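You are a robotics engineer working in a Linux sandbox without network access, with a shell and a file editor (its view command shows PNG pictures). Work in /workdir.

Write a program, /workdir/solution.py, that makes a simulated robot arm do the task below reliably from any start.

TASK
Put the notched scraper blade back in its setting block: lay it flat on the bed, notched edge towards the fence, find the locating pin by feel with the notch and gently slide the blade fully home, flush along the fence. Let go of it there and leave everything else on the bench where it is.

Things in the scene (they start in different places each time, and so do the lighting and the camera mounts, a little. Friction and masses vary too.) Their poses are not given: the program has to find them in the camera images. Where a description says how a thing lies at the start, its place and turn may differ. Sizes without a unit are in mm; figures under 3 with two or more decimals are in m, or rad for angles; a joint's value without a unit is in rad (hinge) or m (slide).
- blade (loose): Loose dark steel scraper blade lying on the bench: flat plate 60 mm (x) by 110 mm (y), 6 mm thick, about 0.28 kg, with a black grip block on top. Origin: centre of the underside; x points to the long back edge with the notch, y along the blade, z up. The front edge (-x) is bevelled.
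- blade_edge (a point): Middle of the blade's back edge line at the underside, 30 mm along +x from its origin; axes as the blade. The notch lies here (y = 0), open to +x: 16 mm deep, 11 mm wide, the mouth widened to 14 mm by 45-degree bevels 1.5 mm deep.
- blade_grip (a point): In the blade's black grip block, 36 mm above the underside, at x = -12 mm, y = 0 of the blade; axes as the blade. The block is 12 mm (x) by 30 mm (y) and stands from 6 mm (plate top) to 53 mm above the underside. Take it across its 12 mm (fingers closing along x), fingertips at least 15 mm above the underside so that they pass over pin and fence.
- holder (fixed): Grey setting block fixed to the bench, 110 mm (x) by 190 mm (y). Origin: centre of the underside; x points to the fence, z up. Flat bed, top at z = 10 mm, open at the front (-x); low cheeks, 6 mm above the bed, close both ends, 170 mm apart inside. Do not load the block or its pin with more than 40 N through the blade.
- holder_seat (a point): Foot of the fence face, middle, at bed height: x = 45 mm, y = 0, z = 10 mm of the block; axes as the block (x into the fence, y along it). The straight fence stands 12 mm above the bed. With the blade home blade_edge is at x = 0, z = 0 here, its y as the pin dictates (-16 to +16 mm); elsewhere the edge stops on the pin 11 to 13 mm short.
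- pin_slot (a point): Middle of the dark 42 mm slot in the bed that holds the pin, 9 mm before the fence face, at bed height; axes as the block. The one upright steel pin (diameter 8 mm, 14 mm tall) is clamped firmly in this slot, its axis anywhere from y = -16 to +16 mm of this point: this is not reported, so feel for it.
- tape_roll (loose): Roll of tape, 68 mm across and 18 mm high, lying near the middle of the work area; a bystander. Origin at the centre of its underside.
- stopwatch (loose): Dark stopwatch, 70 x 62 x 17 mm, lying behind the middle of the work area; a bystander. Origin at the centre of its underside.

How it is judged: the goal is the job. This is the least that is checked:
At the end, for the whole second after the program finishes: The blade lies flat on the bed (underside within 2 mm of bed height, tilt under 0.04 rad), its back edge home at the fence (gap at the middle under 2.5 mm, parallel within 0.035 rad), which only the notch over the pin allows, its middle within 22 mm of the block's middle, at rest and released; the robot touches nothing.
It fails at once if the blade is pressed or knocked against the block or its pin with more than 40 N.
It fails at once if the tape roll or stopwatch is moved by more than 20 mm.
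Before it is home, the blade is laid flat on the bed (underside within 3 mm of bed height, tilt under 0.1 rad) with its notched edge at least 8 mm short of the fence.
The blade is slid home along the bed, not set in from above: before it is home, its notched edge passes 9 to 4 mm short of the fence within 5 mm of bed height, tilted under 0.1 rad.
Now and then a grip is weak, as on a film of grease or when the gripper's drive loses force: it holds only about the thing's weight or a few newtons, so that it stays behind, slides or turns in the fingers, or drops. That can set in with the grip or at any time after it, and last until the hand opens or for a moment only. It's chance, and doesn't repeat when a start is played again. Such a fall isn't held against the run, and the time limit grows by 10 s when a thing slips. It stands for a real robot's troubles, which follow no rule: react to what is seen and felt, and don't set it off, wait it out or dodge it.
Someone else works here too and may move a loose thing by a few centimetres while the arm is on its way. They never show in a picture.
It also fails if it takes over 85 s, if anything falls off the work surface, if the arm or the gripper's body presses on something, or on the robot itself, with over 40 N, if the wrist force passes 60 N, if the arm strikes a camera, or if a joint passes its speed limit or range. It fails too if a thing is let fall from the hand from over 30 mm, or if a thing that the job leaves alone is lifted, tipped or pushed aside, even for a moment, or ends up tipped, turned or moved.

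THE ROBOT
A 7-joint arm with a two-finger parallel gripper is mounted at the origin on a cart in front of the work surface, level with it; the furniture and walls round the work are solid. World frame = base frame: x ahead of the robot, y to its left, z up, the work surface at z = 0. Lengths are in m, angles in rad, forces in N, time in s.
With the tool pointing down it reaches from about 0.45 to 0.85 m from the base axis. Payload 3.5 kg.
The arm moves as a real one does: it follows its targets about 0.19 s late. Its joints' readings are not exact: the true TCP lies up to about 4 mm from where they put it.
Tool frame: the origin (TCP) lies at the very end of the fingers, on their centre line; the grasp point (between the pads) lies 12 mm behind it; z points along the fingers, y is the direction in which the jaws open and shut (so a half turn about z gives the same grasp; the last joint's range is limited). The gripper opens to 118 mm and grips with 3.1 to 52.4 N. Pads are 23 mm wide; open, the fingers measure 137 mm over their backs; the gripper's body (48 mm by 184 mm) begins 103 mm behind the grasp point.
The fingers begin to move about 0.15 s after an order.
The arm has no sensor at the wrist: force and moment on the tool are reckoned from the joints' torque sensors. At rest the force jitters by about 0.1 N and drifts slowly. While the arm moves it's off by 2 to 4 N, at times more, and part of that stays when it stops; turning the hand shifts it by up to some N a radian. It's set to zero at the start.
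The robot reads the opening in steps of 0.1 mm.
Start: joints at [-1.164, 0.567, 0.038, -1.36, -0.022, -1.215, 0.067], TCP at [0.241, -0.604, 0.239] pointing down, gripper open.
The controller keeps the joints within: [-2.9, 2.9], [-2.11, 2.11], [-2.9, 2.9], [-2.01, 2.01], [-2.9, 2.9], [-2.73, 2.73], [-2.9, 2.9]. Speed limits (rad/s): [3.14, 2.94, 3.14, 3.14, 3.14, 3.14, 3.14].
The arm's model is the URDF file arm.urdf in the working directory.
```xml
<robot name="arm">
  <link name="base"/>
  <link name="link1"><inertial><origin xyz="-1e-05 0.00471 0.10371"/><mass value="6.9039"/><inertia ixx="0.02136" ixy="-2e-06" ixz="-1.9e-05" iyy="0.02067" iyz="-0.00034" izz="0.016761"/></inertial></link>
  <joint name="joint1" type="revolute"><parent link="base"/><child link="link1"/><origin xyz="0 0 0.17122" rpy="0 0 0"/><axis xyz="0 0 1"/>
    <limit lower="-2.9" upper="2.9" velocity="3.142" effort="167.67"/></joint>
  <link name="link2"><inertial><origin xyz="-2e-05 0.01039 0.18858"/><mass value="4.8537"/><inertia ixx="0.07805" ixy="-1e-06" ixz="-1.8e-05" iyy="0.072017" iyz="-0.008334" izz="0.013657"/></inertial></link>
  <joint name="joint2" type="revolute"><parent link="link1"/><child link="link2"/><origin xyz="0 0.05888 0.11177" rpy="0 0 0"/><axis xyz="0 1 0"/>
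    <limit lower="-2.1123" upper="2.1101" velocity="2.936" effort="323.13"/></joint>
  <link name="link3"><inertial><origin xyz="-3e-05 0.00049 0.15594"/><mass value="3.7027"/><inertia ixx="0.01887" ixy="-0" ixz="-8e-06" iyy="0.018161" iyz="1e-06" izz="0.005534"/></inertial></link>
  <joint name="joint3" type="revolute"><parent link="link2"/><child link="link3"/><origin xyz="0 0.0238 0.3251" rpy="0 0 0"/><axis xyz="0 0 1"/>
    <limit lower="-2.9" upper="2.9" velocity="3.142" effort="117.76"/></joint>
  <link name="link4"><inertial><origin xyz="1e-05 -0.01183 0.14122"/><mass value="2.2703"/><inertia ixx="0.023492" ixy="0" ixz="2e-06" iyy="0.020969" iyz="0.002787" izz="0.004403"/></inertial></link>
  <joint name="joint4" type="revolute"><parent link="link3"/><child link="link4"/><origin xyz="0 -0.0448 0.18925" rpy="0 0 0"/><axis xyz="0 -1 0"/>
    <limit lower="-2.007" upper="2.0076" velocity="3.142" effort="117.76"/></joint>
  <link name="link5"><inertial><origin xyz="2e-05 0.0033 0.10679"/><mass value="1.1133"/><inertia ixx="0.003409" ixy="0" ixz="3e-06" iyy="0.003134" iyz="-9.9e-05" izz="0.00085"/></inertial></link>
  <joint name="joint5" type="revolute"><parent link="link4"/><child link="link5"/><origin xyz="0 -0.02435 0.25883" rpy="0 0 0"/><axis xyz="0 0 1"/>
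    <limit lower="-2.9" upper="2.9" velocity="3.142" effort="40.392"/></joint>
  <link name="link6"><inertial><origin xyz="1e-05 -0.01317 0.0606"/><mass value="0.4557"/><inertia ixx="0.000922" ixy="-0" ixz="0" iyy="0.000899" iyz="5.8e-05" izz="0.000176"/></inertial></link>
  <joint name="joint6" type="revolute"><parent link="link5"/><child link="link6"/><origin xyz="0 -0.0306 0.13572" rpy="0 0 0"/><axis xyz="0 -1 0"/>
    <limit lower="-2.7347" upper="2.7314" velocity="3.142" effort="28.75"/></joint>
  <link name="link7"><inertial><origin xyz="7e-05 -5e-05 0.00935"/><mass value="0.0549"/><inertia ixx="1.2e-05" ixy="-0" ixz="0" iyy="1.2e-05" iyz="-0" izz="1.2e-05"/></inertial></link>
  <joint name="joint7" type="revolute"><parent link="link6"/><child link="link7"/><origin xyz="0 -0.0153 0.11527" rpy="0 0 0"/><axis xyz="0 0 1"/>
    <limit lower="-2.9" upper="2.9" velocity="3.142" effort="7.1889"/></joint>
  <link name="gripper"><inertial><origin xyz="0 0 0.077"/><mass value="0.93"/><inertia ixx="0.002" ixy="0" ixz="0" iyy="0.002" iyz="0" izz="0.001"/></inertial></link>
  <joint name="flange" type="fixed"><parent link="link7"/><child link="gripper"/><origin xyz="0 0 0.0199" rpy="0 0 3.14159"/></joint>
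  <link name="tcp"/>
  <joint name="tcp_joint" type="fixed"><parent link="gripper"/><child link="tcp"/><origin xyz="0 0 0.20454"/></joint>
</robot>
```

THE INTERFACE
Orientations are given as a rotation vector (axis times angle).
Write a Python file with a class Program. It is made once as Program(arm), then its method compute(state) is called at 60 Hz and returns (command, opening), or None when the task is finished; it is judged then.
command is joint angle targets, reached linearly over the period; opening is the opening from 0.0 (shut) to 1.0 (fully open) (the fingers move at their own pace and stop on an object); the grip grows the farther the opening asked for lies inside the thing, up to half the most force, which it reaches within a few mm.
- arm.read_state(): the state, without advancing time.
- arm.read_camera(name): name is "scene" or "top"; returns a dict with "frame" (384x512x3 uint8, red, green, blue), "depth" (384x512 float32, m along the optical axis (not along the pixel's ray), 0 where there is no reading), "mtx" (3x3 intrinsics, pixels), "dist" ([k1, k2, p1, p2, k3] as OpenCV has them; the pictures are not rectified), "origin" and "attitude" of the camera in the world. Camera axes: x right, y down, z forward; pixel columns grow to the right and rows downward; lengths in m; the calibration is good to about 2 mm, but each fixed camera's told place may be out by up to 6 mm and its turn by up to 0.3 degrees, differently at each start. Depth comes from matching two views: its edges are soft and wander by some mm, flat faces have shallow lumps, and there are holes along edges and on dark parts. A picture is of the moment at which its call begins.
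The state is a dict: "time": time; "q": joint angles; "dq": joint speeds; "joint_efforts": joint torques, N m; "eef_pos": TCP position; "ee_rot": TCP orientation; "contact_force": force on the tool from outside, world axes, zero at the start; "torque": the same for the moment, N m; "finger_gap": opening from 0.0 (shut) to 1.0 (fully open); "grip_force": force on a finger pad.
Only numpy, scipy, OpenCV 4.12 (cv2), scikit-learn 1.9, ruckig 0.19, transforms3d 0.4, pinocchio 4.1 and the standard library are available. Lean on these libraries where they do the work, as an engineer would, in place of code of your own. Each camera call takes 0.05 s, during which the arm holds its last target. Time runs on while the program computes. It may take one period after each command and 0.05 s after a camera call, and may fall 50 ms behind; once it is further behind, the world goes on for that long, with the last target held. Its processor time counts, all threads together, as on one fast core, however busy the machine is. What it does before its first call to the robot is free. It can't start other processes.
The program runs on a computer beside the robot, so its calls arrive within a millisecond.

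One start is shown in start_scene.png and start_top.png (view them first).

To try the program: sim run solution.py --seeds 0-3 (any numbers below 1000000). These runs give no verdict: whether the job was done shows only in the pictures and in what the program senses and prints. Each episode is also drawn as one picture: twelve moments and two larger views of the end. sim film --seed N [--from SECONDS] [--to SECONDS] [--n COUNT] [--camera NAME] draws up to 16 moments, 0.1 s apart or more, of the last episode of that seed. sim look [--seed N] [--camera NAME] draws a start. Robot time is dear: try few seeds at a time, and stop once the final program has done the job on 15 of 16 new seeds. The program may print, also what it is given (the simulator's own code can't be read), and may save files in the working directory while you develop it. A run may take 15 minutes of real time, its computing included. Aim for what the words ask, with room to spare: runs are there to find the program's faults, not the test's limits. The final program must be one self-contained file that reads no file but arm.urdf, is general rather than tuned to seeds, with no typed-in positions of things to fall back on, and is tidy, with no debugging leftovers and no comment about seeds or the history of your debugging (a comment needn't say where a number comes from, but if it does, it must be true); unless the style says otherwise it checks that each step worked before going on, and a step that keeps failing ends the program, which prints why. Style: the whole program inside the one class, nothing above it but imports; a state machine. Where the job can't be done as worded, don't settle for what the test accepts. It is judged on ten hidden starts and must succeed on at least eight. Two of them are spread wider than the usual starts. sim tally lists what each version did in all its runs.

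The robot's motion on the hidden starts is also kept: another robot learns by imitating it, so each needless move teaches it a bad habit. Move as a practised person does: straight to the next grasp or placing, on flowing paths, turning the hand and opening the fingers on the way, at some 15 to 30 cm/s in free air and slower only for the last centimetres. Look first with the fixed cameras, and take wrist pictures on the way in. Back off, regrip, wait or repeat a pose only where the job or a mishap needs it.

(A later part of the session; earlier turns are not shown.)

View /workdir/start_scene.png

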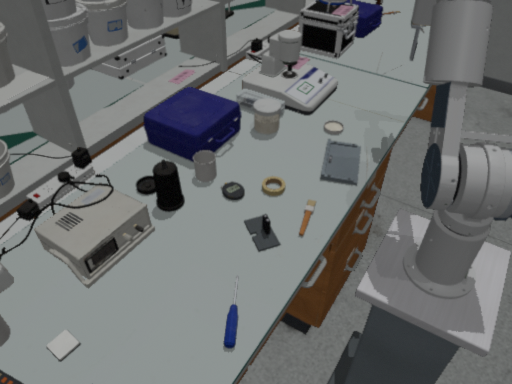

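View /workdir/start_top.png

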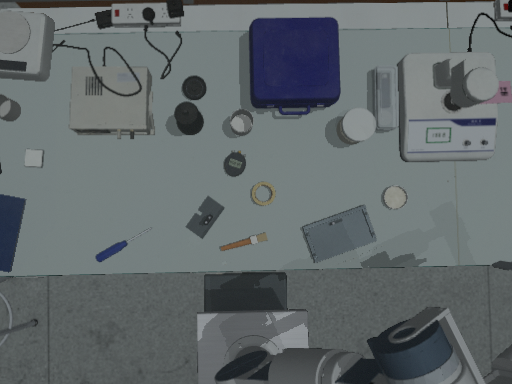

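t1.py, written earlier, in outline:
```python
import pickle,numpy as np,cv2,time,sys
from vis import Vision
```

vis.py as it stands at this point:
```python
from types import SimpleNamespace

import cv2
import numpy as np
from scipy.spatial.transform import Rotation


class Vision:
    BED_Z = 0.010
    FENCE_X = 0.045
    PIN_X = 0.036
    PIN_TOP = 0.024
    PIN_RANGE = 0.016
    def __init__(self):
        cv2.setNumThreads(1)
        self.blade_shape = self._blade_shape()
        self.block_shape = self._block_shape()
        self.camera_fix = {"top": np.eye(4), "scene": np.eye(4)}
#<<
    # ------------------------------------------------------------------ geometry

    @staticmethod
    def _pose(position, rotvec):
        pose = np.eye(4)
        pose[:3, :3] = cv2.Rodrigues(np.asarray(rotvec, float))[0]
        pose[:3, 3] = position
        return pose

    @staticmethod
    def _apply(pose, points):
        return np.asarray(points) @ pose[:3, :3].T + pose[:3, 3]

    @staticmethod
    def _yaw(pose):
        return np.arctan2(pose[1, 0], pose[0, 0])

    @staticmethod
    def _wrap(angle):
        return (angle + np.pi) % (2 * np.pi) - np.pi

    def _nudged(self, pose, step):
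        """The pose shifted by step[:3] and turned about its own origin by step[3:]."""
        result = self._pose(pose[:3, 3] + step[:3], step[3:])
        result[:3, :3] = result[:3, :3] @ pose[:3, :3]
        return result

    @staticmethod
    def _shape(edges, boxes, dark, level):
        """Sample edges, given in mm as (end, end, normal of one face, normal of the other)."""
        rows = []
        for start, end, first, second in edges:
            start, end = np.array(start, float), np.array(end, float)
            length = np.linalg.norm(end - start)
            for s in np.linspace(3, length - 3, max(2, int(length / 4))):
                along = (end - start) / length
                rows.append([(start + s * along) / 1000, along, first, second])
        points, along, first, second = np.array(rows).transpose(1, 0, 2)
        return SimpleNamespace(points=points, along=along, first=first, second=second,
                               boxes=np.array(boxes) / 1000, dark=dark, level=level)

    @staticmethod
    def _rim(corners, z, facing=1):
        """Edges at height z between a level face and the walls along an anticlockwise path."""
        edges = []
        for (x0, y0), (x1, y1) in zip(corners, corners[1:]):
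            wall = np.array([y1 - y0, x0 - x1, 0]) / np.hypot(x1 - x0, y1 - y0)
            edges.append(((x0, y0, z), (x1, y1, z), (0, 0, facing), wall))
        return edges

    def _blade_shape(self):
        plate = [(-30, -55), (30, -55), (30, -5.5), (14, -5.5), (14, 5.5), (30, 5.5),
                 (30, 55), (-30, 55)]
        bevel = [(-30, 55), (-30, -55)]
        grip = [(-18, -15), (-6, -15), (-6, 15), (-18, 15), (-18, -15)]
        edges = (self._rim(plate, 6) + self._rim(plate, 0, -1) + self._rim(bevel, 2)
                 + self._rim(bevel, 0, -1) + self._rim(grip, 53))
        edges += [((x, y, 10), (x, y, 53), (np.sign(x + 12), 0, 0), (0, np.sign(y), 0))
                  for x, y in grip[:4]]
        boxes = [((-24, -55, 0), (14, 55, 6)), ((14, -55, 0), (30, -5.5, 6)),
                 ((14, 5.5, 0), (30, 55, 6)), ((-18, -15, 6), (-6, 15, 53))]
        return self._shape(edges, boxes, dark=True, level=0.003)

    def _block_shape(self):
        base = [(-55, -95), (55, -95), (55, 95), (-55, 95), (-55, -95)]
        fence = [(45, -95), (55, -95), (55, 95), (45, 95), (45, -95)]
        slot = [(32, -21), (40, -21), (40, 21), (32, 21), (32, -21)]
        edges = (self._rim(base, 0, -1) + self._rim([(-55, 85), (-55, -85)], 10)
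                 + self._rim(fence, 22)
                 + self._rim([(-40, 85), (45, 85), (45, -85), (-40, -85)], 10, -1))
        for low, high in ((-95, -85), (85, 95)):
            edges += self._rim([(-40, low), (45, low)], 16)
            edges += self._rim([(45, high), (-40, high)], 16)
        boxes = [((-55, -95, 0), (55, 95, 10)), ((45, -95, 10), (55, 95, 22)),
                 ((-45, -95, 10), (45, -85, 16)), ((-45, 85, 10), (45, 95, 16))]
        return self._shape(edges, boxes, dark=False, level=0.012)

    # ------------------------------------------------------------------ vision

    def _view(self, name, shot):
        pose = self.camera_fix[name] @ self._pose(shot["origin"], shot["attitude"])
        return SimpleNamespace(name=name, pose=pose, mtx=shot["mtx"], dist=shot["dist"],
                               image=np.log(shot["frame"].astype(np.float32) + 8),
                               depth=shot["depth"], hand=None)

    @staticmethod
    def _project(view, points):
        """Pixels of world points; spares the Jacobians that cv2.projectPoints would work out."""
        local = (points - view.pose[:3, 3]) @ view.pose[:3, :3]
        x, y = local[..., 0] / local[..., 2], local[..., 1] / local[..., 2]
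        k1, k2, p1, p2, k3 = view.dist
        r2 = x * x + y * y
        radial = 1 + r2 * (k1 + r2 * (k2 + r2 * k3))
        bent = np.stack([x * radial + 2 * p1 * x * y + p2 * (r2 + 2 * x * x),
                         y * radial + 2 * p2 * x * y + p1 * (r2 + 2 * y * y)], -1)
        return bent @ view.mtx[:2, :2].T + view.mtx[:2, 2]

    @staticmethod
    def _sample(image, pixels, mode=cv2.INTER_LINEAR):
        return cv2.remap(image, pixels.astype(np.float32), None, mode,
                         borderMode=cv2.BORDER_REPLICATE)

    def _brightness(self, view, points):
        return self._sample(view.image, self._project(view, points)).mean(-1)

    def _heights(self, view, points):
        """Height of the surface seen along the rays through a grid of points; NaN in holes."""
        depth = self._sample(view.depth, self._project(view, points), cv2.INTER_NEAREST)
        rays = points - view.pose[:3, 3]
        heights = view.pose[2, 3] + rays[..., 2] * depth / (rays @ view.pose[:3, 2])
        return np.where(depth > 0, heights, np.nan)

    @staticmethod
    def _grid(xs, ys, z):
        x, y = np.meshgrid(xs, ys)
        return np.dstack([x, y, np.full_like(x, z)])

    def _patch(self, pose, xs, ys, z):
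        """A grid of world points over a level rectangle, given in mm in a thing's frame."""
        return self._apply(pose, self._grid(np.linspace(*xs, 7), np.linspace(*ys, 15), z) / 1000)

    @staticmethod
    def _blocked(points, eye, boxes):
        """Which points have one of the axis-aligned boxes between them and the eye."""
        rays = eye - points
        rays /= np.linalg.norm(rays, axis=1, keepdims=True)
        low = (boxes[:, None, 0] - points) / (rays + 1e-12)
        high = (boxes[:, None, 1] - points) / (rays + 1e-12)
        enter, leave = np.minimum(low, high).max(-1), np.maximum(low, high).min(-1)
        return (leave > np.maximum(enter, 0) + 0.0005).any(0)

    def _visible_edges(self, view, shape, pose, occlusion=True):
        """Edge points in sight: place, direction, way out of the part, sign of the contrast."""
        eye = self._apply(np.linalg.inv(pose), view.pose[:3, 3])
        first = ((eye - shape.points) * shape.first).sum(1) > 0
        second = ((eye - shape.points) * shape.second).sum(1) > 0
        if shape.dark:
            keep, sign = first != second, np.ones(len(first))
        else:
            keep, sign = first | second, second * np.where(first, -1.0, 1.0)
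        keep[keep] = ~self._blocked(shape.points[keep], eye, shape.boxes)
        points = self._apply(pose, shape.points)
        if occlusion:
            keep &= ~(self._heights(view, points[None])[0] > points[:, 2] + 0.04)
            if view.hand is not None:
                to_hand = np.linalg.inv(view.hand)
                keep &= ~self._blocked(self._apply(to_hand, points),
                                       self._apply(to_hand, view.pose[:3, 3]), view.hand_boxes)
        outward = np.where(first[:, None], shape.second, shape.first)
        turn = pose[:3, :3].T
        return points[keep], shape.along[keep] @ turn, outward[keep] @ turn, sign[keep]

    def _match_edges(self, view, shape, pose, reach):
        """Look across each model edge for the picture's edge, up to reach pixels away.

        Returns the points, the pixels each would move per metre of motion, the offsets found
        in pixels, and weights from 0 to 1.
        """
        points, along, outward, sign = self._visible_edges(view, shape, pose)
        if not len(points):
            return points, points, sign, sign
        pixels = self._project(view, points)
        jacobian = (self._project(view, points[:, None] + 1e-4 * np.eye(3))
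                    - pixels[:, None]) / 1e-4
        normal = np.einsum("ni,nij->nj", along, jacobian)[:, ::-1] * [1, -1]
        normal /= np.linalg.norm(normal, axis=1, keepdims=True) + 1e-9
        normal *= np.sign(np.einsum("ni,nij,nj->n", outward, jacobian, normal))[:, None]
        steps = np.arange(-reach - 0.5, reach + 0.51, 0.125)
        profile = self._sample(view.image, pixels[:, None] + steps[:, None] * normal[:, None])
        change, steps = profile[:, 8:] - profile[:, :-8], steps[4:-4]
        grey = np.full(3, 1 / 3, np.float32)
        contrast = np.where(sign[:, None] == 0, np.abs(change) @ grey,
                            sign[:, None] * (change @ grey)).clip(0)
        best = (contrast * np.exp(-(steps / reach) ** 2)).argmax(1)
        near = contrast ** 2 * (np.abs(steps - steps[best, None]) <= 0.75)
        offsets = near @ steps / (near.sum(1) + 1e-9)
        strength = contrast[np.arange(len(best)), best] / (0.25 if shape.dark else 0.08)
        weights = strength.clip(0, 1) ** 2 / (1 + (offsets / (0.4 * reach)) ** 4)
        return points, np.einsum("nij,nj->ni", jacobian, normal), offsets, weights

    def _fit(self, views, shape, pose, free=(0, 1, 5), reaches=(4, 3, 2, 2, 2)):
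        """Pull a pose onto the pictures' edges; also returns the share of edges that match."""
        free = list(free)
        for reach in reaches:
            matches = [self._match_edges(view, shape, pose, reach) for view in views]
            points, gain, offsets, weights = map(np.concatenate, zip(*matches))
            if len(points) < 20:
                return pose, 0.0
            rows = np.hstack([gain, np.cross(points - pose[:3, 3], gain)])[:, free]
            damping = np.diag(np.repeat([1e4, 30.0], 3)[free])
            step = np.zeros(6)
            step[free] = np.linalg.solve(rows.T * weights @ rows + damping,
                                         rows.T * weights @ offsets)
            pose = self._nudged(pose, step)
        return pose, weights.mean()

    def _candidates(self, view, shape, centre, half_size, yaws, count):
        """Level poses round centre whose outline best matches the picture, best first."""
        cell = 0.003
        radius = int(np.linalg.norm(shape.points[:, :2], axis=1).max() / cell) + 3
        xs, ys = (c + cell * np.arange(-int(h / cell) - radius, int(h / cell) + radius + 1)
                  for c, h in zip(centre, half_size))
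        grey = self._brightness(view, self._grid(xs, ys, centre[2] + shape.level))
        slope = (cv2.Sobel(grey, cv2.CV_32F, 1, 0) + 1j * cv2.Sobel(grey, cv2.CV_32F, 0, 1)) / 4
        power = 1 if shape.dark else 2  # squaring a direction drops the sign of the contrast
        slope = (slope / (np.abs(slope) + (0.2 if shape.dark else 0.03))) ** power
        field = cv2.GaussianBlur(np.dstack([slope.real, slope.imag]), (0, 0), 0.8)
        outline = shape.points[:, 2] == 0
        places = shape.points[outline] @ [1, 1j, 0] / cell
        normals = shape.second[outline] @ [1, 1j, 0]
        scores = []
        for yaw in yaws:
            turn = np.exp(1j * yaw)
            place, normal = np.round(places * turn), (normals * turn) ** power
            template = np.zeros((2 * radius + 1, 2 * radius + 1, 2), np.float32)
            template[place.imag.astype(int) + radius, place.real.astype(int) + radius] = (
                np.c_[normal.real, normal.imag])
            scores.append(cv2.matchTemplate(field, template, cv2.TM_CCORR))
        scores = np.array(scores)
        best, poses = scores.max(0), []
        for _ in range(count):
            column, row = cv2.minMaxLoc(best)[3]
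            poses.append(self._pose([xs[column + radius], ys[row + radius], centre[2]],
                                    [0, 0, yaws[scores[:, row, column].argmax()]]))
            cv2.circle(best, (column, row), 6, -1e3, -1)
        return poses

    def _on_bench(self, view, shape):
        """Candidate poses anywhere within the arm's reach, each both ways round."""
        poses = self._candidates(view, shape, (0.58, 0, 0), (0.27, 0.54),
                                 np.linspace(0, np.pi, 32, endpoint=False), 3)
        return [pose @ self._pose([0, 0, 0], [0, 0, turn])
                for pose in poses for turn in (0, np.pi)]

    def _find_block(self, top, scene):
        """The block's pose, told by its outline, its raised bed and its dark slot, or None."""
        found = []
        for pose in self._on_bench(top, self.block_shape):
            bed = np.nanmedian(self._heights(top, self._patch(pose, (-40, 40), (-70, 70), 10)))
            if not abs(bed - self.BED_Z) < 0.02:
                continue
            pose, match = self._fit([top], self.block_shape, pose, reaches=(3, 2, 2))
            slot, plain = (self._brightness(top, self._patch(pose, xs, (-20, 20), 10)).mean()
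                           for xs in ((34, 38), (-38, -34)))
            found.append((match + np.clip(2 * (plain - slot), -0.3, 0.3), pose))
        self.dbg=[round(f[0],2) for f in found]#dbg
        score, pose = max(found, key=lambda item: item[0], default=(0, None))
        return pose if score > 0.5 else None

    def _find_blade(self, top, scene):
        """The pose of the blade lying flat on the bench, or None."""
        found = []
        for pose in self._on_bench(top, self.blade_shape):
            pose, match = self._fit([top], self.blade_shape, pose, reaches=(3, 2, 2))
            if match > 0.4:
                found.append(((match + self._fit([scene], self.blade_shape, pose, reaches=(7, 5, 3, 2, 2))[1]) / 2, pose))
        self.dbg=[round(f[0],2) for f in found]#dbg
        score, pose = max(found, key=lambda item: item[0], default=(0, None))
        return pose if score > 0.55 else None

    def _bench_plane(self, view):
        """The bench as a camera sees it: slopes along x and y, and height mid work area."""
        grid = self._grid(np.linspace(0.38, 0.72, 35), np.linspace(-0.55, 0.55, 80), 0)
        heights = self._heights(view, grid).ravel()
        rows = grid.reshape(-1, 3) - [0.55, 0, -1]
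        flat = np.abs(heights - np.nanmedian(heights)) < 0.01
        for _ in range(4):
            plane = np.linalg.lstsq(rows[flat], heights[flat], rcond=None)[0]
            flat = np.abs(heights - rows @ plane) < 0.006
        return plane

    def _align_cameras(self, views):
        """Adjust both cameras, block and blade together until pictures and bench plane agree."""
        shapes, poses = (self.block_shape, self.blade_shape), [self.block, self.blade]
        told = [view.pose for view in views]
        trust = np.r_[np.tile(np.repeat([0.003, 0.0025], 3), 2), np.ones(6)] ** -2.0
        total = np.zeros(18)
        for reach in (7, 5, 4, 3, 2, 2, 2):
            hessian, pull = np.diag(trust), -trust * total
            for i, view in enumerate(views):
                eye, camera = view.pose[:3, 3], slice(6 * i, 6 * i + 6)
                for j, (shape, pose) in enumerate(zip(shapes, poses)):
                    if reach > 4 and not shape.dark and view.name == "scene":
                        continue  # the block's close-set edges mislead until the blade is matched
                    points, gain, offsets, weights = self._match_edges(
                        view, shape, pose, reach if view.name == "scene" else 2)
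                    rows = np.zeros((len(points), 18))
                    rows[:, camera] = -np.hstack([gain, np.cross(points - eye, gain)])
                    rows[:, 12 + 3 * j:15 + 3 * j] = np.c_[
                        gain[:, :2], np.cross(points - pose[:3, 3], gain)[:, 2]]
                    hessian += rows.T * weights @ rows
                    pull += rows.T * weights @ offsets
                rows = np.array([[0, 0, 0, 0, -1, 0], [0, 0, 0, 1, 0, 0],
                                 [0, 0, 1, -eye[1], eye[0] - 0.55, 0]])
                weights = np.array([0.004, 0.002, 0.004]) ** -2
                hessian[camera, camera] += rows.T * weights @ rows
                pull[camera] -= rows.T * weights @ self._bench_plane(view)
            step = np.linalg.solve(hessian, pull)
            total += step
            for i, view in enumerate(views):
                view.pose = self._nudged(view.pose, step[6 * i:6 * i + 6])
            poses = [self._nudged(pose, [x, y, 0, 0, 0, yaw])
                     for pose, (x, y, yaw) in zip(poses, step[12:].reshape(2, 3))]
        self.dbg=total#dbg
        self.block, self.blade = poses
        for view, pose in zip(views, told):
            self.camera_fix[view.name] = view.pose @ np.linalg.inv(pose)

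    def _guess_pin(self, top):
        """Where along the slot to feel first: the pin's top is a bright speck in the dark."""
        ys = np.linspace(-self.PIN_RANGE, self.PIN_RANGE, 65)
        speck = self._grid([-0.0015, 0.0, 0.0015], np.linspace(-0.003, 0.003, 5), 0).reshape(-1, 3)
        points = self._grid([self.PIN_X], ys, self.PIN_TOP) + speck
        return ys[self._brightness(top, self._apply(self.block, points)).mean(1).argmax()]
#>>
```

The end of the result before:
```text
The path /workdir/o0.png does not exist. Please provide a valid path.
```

```bash
cd /workdir; cat > t0.py <<'E'
from t1 import *
for i in range(4):
    d=pickle.load(open(f'data/s{i}.pkl','rb'));V=Vision()
    top,sc=[V._view(n,d[n][0]) for n in('top','scene')]
    for s in (V.block_shape,V.blade_shape):
        for p in V._on_bench(top,s):
            q,m=V._fit([top],s,p,reaches=(3,2,2));print(i,s.dark,V._project(top,p[:3,3]),round(V._yaw(p),2),round(m,2),round(V._fit([sc],s,q,reaches=(7,5,3,2,2))[1],2))
E
python t0.py
```

```text
0 False [443.3 149.9] 0.0 0.59 0.54
0 False [443.3 149.9] 3.14 0.34 0.53
0 False [434.9  96.4] 1.57 0.6 0.29
0 False [434.9  96.4] -1.57 0.62 0.17
0 False [122.9 115.8] 0.0 0.44 0.62
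0 False [122.9 115.8] 3.14 0.39 0.38
0 True [305.4 221.6] 1.18 0.93 0.85
0 True [305.4 221.6] -1.96 0.66 0.52
0 True [302.8 114.2] 0.0 0.4 0.45
0 True [302.8 114.2] 3.14 0.42 0.5
0 True [201.9 120.1] 2.45 0.48 0.27
0 True [201.9 120.1] -0.69 0.38 0.28
1 False [310.5 224. ] 0.29 0.69 0.75
1 False [310.5 224. ] -2.85 0.55 0.6
1 False [438.8 135.5] 0.0 0.33 0.54
1 False [438.8 135.5] 3.14 0.26 0.5
1 False [432.6 136.7] 0.0 0.47 0.54
1 False [432.6 136.7] 3.14 0.52 0.49
1 True [129.6 189.5] 2.95 0.96 0.88
1 True [129.6 189.5] -0.2 0.66 0.58
1 True [293.1 104.7] 0.0 0.34 0.29
1 True [293.1 104.7] 3.14 0.39 0.19
1 True [382.2  84.5] 1.57 0.27 0.27
1 True [382.2  84.5] -1.57 0.31 0.33
2 False [156.  211.6] 2.85 0.45 0.33
2 False [156.  211.6] -0.29 0.52 0.65
2 False [436.3 137.7] 0.0 0.56 0.53
2 False [436.3 137.7] 3.14 0.37 0.49
2 False [117.3 114.7] 0.0 0.39 0.66
2 False [117.3 114.7] 3.14 0.4 0.43
2 True [284.3 187.2] 1.37 0.94 0.81
2 True [284.3 187.2] -1.77 0.66 0.49
2 True [205.3 123.1] 3.04 0.45 0.49
2 True [205.3 123.1] -0.1 0.42 0.44
2 True [299.9 107.1] 0.0 0.46 0.37
2 True [299.9 107.1] 3.14 0.45 0.49
3 False [437.9 141.1] 0.0 0.66 0.6
3 False [437.9 141.1] 3.14 0.59 0.48
3 False [119.5 113.4] 0.0 0.36 0.71
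3 False [119.5 113.4] 3.14 0.27 0.5
3 False [429.2  87.1] 1.57 0.34 0.39
3 False [429.2  87.1] -1.57 0.44 0.29
3 True [184.7 166.8] 2.55 0.66 0.65
3 True [184.7 166.8] -0.59 0.91 0.93
3 True [266.2  89. ] 1.57 0.86 0.35
3 True [266.2  89. ] -1.57 0.87 0.38
3 True [201.7 115.3] 0.88 0.28 0.48
3 True [201.7 115.3] -2.26 0.33 0.54
```

```bash
cd /workdir; python - <<'E'
s=open('vis.py').read()
s=s.replace('''        grey = self._brightness(view, self._grid(xs, ys, centre[2] + shape.level))
''','''        grid = self._grid(xs, ys, centre[2] + shape.level)
        grey = self._brightness(view, grid)
        off_level = np.abs(self._heights(view, grid) - grid[..., 2]) > 0.03
''')
s=s.replace('''        field = cv2.Gauss''','''        slope[cv2.dilate(off_level.astype(np.uint8), np.ones((5, 5))) > 0] = 0
        field = cv2.Gauss''')
s=s.replace('''            bed = np.nanmedian(self._heights(top, self._patch(pose, (-40, 40), (-70, 70), 10)))
            if not abs(bed - self.BED_Z) < 0.02:
''','''            bed = self._heights(top, self._patch(pose, (-40, 40), (-70, 70), 10))
            if np.mean(np.abs(bed - self.BED_Z) < 0.022) < 0.7:
''').replace("score > 0.5 else","score > 0.4 else")
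open('vis.py','w').write(s)
E
export OMP_NUM_THREADS=1 OPENBLAS_NUM_THREADS=1; python t1.py
```

View /workdir/o0.png

```text
0 [0.12, 0.86, 0.24, 0.24] [0.89, 0.59] t 0.25 0.23 0.04
    [536.3 154.9] -0.342 [ 425.5 -137.5] 1.215 pin 14.5 [ -2.   -1.8  -1.6  -1.5   1.6   0.    2.    1.8   2.3  -2.3  -2.1   1.5  -3.5  -3.7 -15.5  -4.2  -3.8  -1. ]
    [ 0.  -0.3  1.4 73.3] [-0.   0.1 -0.5 91. ] [ 0.2  0.   1.2 92.8] [-0.5 -0.1 -1.9 87.6]
1 [0.99, 0.25, 0.78, 0.06] [0.92, 0.62, 0.67] t 0.25 0.25 0.04
    [ 390.4 -171.3] 0.313 [497.5 344.1] 2.969 pin -16.0 [ 1.6 -2.1  0.5 -2.4 -1.9 -0.8 -1.6  2.1  2.7 -2.9  1.5  0.5  4.2 -5.6  0.8  4.4 -5.3  3.5]
    [ 0.   0.  -0.8 69.7] [-0.  -0.1  0.3 77.4] [ 0.   0.1 -4.6 94.9] [-0.1 -0.   5.2 89.3]
2 [0.15, 0.82, 0.07, 0.76] [0.87, 0.58, 0.43, 0.49] t 0.22 0.22 0.04
    [441.3 279.3] -0.286 [506.6 -94.9] 1.37 pin 14.5 [-1.4 -1.2 -2.3 -2.   1.2  1.9  1.4  1.2  8.6 -4.4 -0.3 -0.9 -4.7 -4.4  1.8 -2.8 -3.5 -0.7]
    [ 0.1  0.2 -1.1 53.4] [-0.  -0.3  0.4 73.3] [-0.2  0.1  2.6 93.2] [ 0.4 -0.2 -6.5 86.1]
3 [0.98, 0.22, 0.25, 0.27] [0.65, 0.92, 0.66] t 0.21 0.23 0.04
    [ 514.3 -127.7] 0.059 [572.3 204.5] -0.615 pin -13.0 [ 0.4  1.4 -0.3  2.4 -1.7 -0.4 -0.4 -1.4  2.6  2.2  0.2 -0.2  2.8  4.7 10.4  3.2  5.  -0.7]
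    [ 0.   0.2 -0.8 72. ] [-0.  -0.5  0.1 89.4] [-0.  -0.4  0.2 91.3] [-0.1  0.3  2.4 93.5]
4 [0.24, 1.07, 0.7, -0.03] [0.66, 0.94, 0.4, 0.67, 0.35] t 0.22 0.24 0.04
    [522.1 201.3] -0.294 [ 538.  -293.7] -0.508 pin 1.5 [-0.3 -1.3  2.1 -0.2 -1.3  3.7  0.3  1.3  1.8  1.7  1.3 -3.2  1.1 -0.8  3.   3.1 -1.9  4.8]
    [ 0.1 -0.  -1.  76.1] [-0.1  0.   0.2 92.3] [-0.2  0.  -1.1 97. ] [ 1.1 -0.2 14.7 91.1]
5 [0.28, 1.05, 0.08, 0.86] [0.62, 0.89] t 0.25 0.24 0.04
    [ 510.2 -117.5] -0.151 [466.7 309.9] -3.092 pin 15.0 [ 1.6 -0.3  2.9  0.1 -1.5  1.7 -1.6  0.3  2.5  2.6 -0.2 -2.4  4.3 -0.7  5.3  3.2  0.8  7.1]
    [-0.1  0.3 -0.  76.3] [ 0.1 -0.4  0.5 89.4] [-0.   0.4 -4.7 91. ] [ 0.1 -0.4  3.5 88.6]
6 [0.2, 1.0, -0.02, 0.73, 0.22, 0.18] [0.63, 0.91] t 0.25 0.23 0.04
    [569.1 200.1] -0.084 [ 443.2 -268.3] -0.414 pin -12.5 [ 1.1  0.2 -0.7  1.1 -1.7 -0.  -1.1 -0.2  0.8  0.4  0.9 -0.6  4.4  1.7  4.   3.4  2.  -0. ]
    [-0.1 -0.   0.9 74.5] [ 0.   0.  -0.4 93.2] [-0.   0.  -0.2 95.1] [ 0.1 -0.   2.6 86.4]
7 [0.27, 1.08, 0.22, 0.21] [0.66, 0.93, 0.38, 0.43] t 0.22 0.22 0.04
    [ 482.1 -237.9] -0.193 [427.  251.4] -2.36 pin -1.0 [-1.4  0.1  0.8  0.2 -0.3 -2.   1.4 -0.1  4.  -0.9 -2.   2.6 -1.3  0.  -1.4 -0.6  0.8 -0. ]
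    [ 0.   0.1 -0.6 80.2] [-0.1 -0.4  0.5 88. ] [ 0.2  0.  -2.4 96.6] [-0.1 -0.1  2.2 89.7]
8 [1.07, 0.29, 0.83, -0.05, 0.25, 0.24] [0.65, 0.91, 0.33, 0.55] t 0.26 0.25 0.04
    [519.9 160.3] 0.201 [ 440.  -239.9] -1.63 pin -0.5 [ 1.2  0.7 -1.2 -1.1 -2.4  0.2 -1.2 -0.7  1.6  2.2  1.1 -1.   4.4 -0.4  0.5  4.5 -0.8 -2.5]
    [-0.  -0.2 -0.5 78.6] [ 0.   0.1  0.1 91.9] [-0.1 -0.   3.  95.1] [  0.7  -0.  -13.3  87.5]
9 [0.92, 0.5, 0.66, 0.31] [0.66, 0.94] t 0.23 0.26 0.04
    [ 479.5 -148.3] 0.191 [537.5 289.9] -1.931 pin -2.5 [-2.3 -0.9 -0.5 -0.3  1.7  1.2  2.3  0.9  2.6 -1.9 -1.   0.2 -3.7 -1.  -0.9 -5.1 -1.2 -3.1]
    [ 0.3  0.   1.7 66.1] [-0.  -0.4  0.9 81.7] [ 0.   0.1  4.4 95.9] [-0.1 -0.2 -3.5 92.6]
10 [0.21, 0.99, 0.06, 0.82] [0.67, 0.92] t 0.24 0.23 0.04
    [553.9 143. ] -0.248 [ 499.9 -263.2] -1.02 pin 14.0 [ 0.1  1.2  0.5 -2.4 -0.  -1.3 -0.1 -1.2  0.3 -1.1  0.5  0.9  0.4 -2.3  2.7 -0.4 -2.7 -0.2]
    [-0.  -0.1  0.8 69.6] [ 0.   0.1 -0.7 91.2] [-0.1  0.2 -0.5 97.8] [ 0.3 -0.4 -0.6 87.3]
11 [0.07, 0.71, 0.03, 0.64, 0.15, 0.47] [0.63, 0.89, 0.35] t 0.24 0.23 0.04
    [491.2 125.1] -0.324 [ 479.5 -181. ] -1.368 pin 13.0 [  1.9  -1.9  -5.1  -0.2  -2.3  -0.9  -1.9   1.9   2.8  -0.1  -0.5   0.5   6.3  -2.2 -18.6   4.3  -1.3  -1.7]
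    [ 0.   0.2 -1.3 45.3] [ 0.1 -0.8 -1.6 69.4] [ 0.1  0.  -0.8 90.8] [-0.6 -0.1  2.3 87.7]
```

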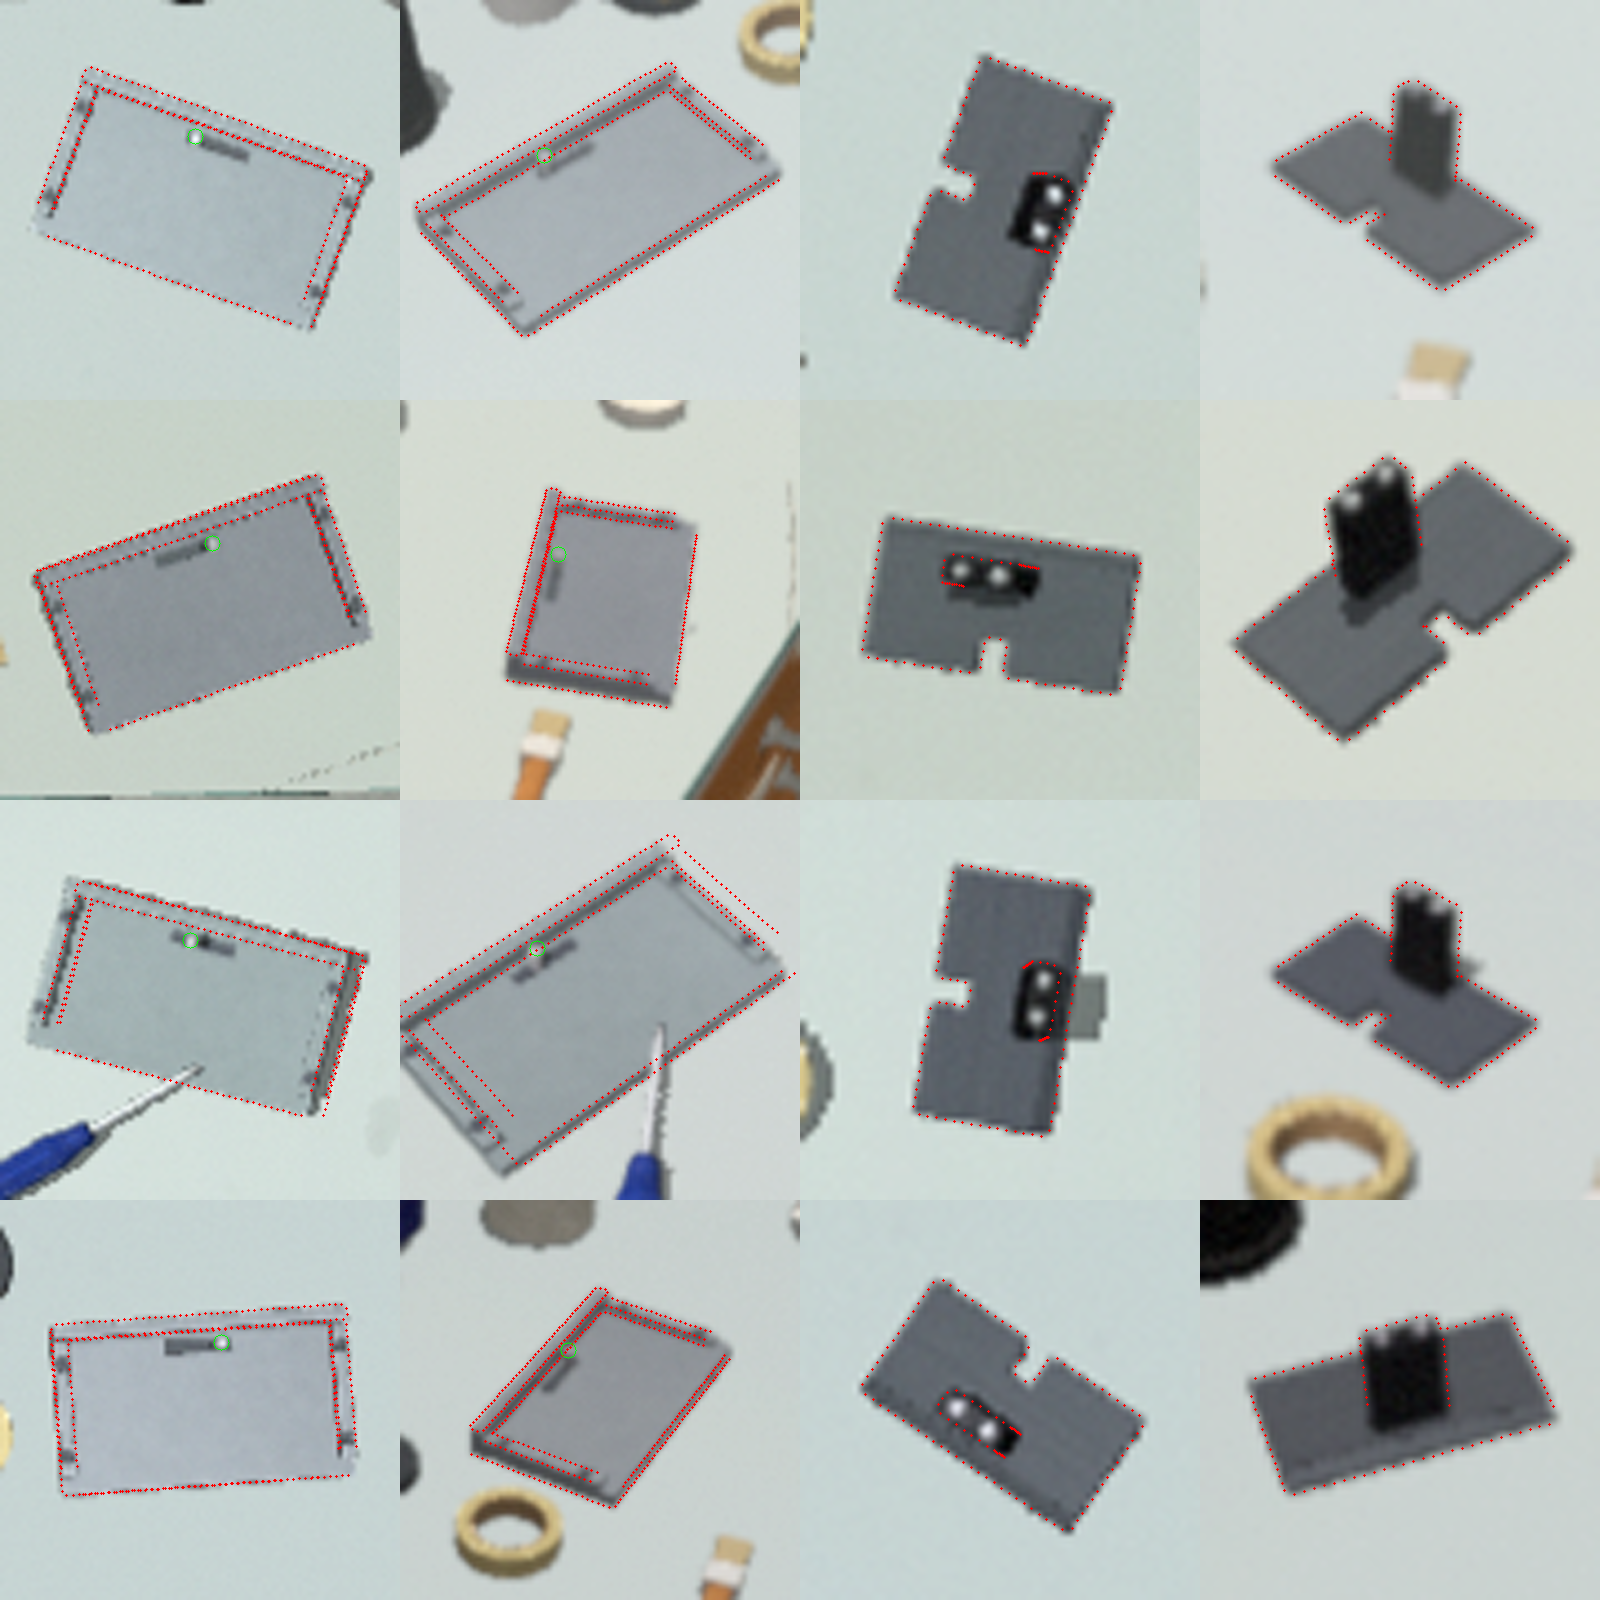

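```bash
cd /workdir; python - <<'E'
import re
s=open('vis.py').read()
a=s.index('    def _block_shape');b=s.index('        boxes = [((-55, -95, 0)')
s=s[:a]+'''    def _block_shape(self):
        front = [(-40, 95), (-55, 95), (-55, -95), (-40, -95)]
        fence = [(45, -95), (55, -95), (55, 95), (45, 95), (45, -95)]
        slot = [(32, -21), (32, 21), (40, 21), (40, -21), (32, -21)]
        edges = self._rim(front, 10) + self._rim(fence, 22) + self._rim(slot, 10)
        for low, high in ((-95, -85), (85, 95)):
            edges += self._rim([(-40, low), (45, low)], 16)
            edges += self._rim([(45, high), (-40, high)], 16)
'''+s[b:]
s=s.replace('''        if shape.dark:
            keep, sign = first != second, np.ones(len(first))
        else:
            keep, sign = first | second, second * np.where(first, -1.0, 1.0)
''','''        keep = first != second if shape.dark else first.copy()
''')
s=s.replace(", outward[keep] @ turn, sign[keep]",", outward[keep] @ turn").replace("place, direction, way out of the part, sign of the contrast.","their places, directions and ways out of the part.")
s=s.replace('''outward, sign = self._visible_edges(view, shape, pose)
        if not len(points):
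            return points, points, sign, sign''','''outward = self._visible_edges(view, shape, pose)
        if not len(points):
            return points, points, np.zeros(0), np.zeros(0)''')
a=s.index('        change, steps = ');b=s.index('        best = (contrast')
s=s[:a]+'''        if shape.dark:
            profile = profile @ np.full(3, 1 / 3, np.float32)
        else:  # the block's top faces share one colour, unlike walls, shadows and bench
            bed = self._project(view, self._patch(pose, (-40, 20), (-70, 70), 10))
            unlike = np.linalg.norm(
                profile - np.median(self._sample(view.image, bed), (0, 1)), axis=2)
            profile = unlike / (unlike + 0.25)
        contrast, steps = (profile[:, 8:] - profile[:, :-8]).clip(0), steps[4:-4]
'''+s[b:]
s=s.replace("/ (0.25 if shape.dark else 0.08)","/ 0.25")
s=s.replace("outline = shape.points[:, 2] == 0","""outline = (shape.points[:, 2] == 0 if shape.dark
                   else (shape.points * shape.second).sum(1) > 0.05)""")
s=s.replace('''                    if reach > 4 and not shape.dark and view.name == "scene":
                        continue  # the block's close-set edges mislead until the blade is matched
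''','')
s=s.replace("self.block_shape, pose, reaches=(3, 2, 2))","self.block_shape, pose)")
open('vis.py','w').write(s)
E
export OMP_NUM_THREADS=1 OPENBLAS_NUM_THREADS=1; python t1.py
cat > k.py <<'E'
import pinocchio as pin,numpy as np
from scipy.optimize import minimize
np.set_printoptions(precision=2,suppress=True,linewidth=200)
m=pin.buildModelFromUrdf('arm.urdf');d=m.createData();f=m.getFrameId('tcp')
def fk(q): pin.framesForwardKinematics(m,d,q);return d.oMf[f]
for sg in(1,-1):
 q=np.array([0,.6,.1*sg,-1.9,0,-.6,0])
 for r in(.55,.5,.48,.46,.44,.42,.40,.38,.36,.34):
  def c(q): T=fk(q);return np.r_[T.translation-[r,0,.03],T.rotation[:2,2]]
  o=minimize(lambda q:q[2]**2,q,constraints={'type':'eq','fun':c},bounds=[(-2.8,2.8),(-2,2),sorted((0,2.8*sg)),(-1.96,1.96),(-2.8,2.8),(-2.6,2.6),(-2.8,2.8)],method='SLSQP')
  if o.success:q=o.x
  fk(q);print(sg,r,o.success,q,'elbow',d.oMi[4].translation, np.arctan2(*fk(q).rotation[1::-1,0]).round(2))
E
python k.py
```

View /workdir/o2.png

```text
0 [0.16, 1.04, 0.1, 0.08] [0.89, 0.59] t 0.20 0.17 0.03
    [537.3 155.3] -0.341 [ 425.3 -138.2] 1.215 pin 13.0 [-2.  -2.4 -0.8 -1.5  1.9  0.7  2.   2.4  2.7 -2.5 -2.2  1.  -4.5 -4.5 -1.8 -4.4 -4.5 -0.7]
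    [-0.  -0.  -0.3 74.4] [-0.2 -1.2  0.7 71.9] [ 0.   0.   1.3 92.3] [-0.1 -0.1 -3.3 88.1]
1 [1.05, 0.27, 0.93, 0.18] [0.92, 0.62, 0.67] t 0.18 0.17 0.03
    [ 391.9 -173.9] 0.315 [498.1 343.7] 2.97 pin -16.0 [ 1.9 -2.7  2.9 -2.7 -2.1 -0.9 -1.9  2.7  3.9 -3.3  1.4  0.6  4.4 -7.1 -0.9  5.  -5.8  3.8]
    [ 0.1  0.1  0.2 75.2] [-0.1 -0.3 -0.5 70.5] [ 0.1  0.1 -6.  94.7] [-0.1 -0.1  5.8 89.5]
2 [0.04, 0.83, 0.01, 0.74] [0.87, 0.58, 0.43, 0.49] t 0.18 0.17 0.03
    [444.5 291.5] -0.285 [505.6 -92.2] 1.369 pin 4.5 [-2.2  0.9 -1.8 -1.4  1.4  1.9  2.2 -0.9  5.2 -3.6 -1.2 -1.  -4.2  0.9 -2.3 -3.7 -0.8 -1.9]
    [ 0.2  0.   2.6 65.8] [-0.1 -0.2 -1.4 76.7] [-0.   0.1  3.2 93.7] [-0.  -0.4 -6.9 85.2]
3 [1.03, 0.14, 0.13, 0.08] [0.65, 0.92, 0.66] t 0.18 0.17 0.03
    [ 512.5 -126.7] 0.057 [571.1 206.6] -0.618 pin -12.0 [-0.6  3.1 -0.   3.  -1.  -4.   0.6 -3.1 -0.4  1.3  2.1  3.4 -0.2  6.8 -2.1  1.9  7.1 -3. ]
    [ 0.2  0.2 -0.3 73.4] [-1.  -0.4  4.1 58.9] [-0.1 -0.5 -2.9 92.3] [ 0.4  0.6  9.1 92. ]
4 [0.25, 1.06, 0.37, 0.01] [0.66, 0.94, 0.4, 0.67, 0.35] t 0.18 0.18 0.03
    [523.  200.2] -0.294 [ 537.8 -295.2] -0.508 pin 0.5 [-0.1 -2.4  2.4 -0.5 -0.7  4.6  0.1  2.4  2.1  1.2  1.  -3.9  0.2 -2.5  4.7  2.9 -3.4  5.5]
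    [ 0.1  0.1  0.1 75.8] [-0.2 -0.3 -0.3 68. ] [-0.2 -0.1 -1.2 96.9] [ 0.9  0.3 14.2 91.2]
5 [0.27, 1.07, 0.15, 0.9] [0.62, 0.89] t 0.18 0.17 0.03
    [ 508.3 -117.9] -0.151 [466.3 310.3] -3.092 pin 16.0 [ 1.4 -0.   3.   0.3 -1.   0.4 -1.4  0.   1.8  1.9  0.6 -1.1  3.  -0.3 -1.3  2.8  1.2  6.9]
    [-0.   0.2  1.5 76.3] [ 2.6 -0.5 -2.6 65.8] [ 0.   0.3 -5.3 90.8] [-0.  -0.3  5.5 88.5]
6 [0.24, 1.06, 0.02, 0.94, -0.04, 0.86] [0.63, 0.91] t 0.19 0.17 0.03
    [570.2 199.4] -0.085 [ 443.4 -269.9] -0.414 pin -13.0 [ 1.9 -0.9 -0.2  0.7 -1.2 -0.2 -1.9  0.9  2.   0.   0.5 -0.6  3.6  0.1  0.1  3.5  0.3 -0.1]
    [-0.   0.1 -0.  76.3] [ 0.  -0.1 -0.1 70.1] [ 0.  -0.1  0.  95.1] [ 0.   0.2  2.8 86.4]
7 [0.22, 1.03, 0.29, 0.3] [0.66, 0.93, 0.38, 0.43] t 0.18 0.17 0.03
    [ 482.3 -239.6] -0.196 [427. 251.] -2.36 pin 0.5 [-1.  -0.1  1.9  0.1  0.1 -2.1  1.   0.1  4.3 -1.2 -2.3  2.6 -1.5 -0.6 -5.3 -0.7  0.5 -0.3]
    [-0.   0.1  3.3 74.4] [-0.1 -0.4 -6.9 72.4] [ 0.1  0.  -2.2 96.6] [-0.1 -0.   2.1 90.1]
8 [1.02, 0.21, 0.84, 0.05, 0.88, 0.11] [0.65, 0.91, 0.33, 0.55] t 0.19 0.17 0.03
    [516.1 160.1] 0.205 [ 438.  -239.8] -1.628 pin -1.0 [-0.6  0.  -3.5 -1.  -1.5  2.9  0.6 -0.   0.1  1.5  2.3 -2.6  0.7 -1.5  6.1  2.5 -0.6 -0.1]
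    [ 0.2  0.  -0.3 74.6] [-0.4 -0.1  0.3 60.5] [ 0.1 -0.2  3.4 95.1] [ -0.3   0.5 -14.1  87. ]
9 [0.87, 0.21, 0.66, 0.04] [0.66, 0.94] t 0.19 0.18 0.03
    [ 479.8 -147. ] 0.201 [537.4 292.1] -1.93 pin -1.5 [ -2.9   0.4   1.3   0.4   2.5  -3.4   2.9  -0.4  -0.2  -2.7   0.1   4.8  -4.6   0.9 -11.3  -5.2   1.   -2.8]
    [  0.7   0.2 -11.2  69.8] [-0.3 -0.5  5.8 63.2] [ 0.2 -0.2 -1.5 95.9] [-0.2  0.3  0.6 91.9]
10 [0.3, 1.1, 0.1, 0.88] [0.67, 0.92] t 0.20 0.18 0.03
    [551.3 142. ] -0.248 [ 498.8 -263.7] -1.019 pin 14.5 [-0.8  1.  -0.4 -2.9  0.7  0.6  0.8 -1.   0.8 -1.   0.7 -0.5 -1.9 -2.9 -0.2 -1.5 -3.2  0.6]
    [ 0.1 -0.1  1.3 80.5] [  1.6   0.3 -12.9  65.5] [-0.1  0.   0.5 97.8] [ 0.7 -0.1 -2.1 87.6]
11 [0.1, 0.77, 0.16, 0.89, -0.01, 0.61] [0.63, 0.89, 0.35] t 0.20 0.18 0.04
    [496.8 138.6] -0.327 [ 477.9 -177.2] -1.368 pin 3.0 [  1.2   1.1   0.    1.1  -1.5  -1.2  -1.2  -1.1   0.3   1.6  -0.8   0.2   5.    2.1 -19.3   2.7   2.5  -1.7]
    [-0.1 -0.3  0.4 70.1] [ 0.1  0.5  1.4 60.3] [-0.   0.2 -0.3 91.4] [ 0.2 -0.2  2.9 87.3]
1 0.55 True [ 0.06  0.66  0.   -1.85  0.   -0.63 -0.  ] elbow [0.31 0.06 0.69] 0.06
1 0.5 False [ 0.06  0.66  0.   -1.85  0.   -0.63 -0.  ] elbow [0.31 0.06 0.69] 0.06
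1 0.48 False [ 0.06  0.66  0.   -1.85  0.   -0.63 -0.  ] elbow [0.31 0.06 0.69] 0.06
1 0.46 False [ 0.06  0.66  0.   -1.85  0.   -0.63 -0.  ] elbow [0.31 0.06 0.69] 0.06
1 0.44 False [ 0.06  0.66  0.   -1.85  0.   -0.63 -0.  ] elbow [0.31 0.06 0.69] 0.06
1 0.42 False [ 0.06  0.66  0.   -1.85  0.   -0.63 -0.  ] elbow [0.31 0.06 0.69] 0.06
1 0.4 False [ 0.06  0.66  0.   -1.85  0.   -0.63 -0.  ] elbow [0.31 0.06 0.69] 0.06
1 0.38 False [ 0.06  0.66  0.   -1.85  0.   -0.63 -0.  ] elbow [0.31 0.06 0.69] 0.06
1 0.36 False [ 0.06  0.66  0.   -1.85  0.   -0.63 -0.  ] elbow [0.31 0.06 0.69] 0.06
1 0.34 False [ 0.06  0.66  0.   -1.85  0.   -0.63 -0.  ] elbow [0.31 0.06 0.69] 0.06
-1 0.55 True [ 0.06  0.66 -0.   -1.85  0.   -0.63  0.  ] elbow [0.31 0.06 0.69] 0.06
-1 0.5 True [ 0.13  0.62 -0.09 -1.96  0.1  -0.56  0.  ] elbow [0.29 0.08 0.7 ] -0.03
-1 0.48 True [ 0.26  0.66 -0.28 -1.96  0.32 -0.57  0.  ] elbow [0.28 0.12 0.7 ] -0.23
-1 0.46 True [ 0.4   0.71 -0.48 -1.96  0.56 -0.61  0.  ] elbow [0.28 0.16 0.69] -0.45
-1 0.44 True [ 0.54  0.81 -0.72 -1.96  0.83 -0.7   0.  ] elbow [0.28 0.22 0.66] -0.71
-1 0.42 True [ 0.69  1.05 -1.09 -1.96  1.19 -0.98  0.  ] elbow [0.29 0.32 0.57] -1.03
-1 0.4 False [ 0.69  1.05 -1.09 -1.96  1.19 -0.98  0.  ] elbow [0.29 0.32 0.57] -1.03
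-1 0.38 False [ 0.69  1.05 -1.09 -1.96  1.19 -0.98  0.  ] elbow [0.29 0.32 0.57] -1.03
-1 0.36 False [ 0.69  1.05 -1.09 -1.96  1.19 -0.98  0.  ] elbow [0.29 0.32 0.57] -1.03
-1 0.34 False [ 0.69  1.05 -1.09 -1.96  1.19 -0.98  0.  ] elbow [0.29 0.32 0.57] -1.03
```

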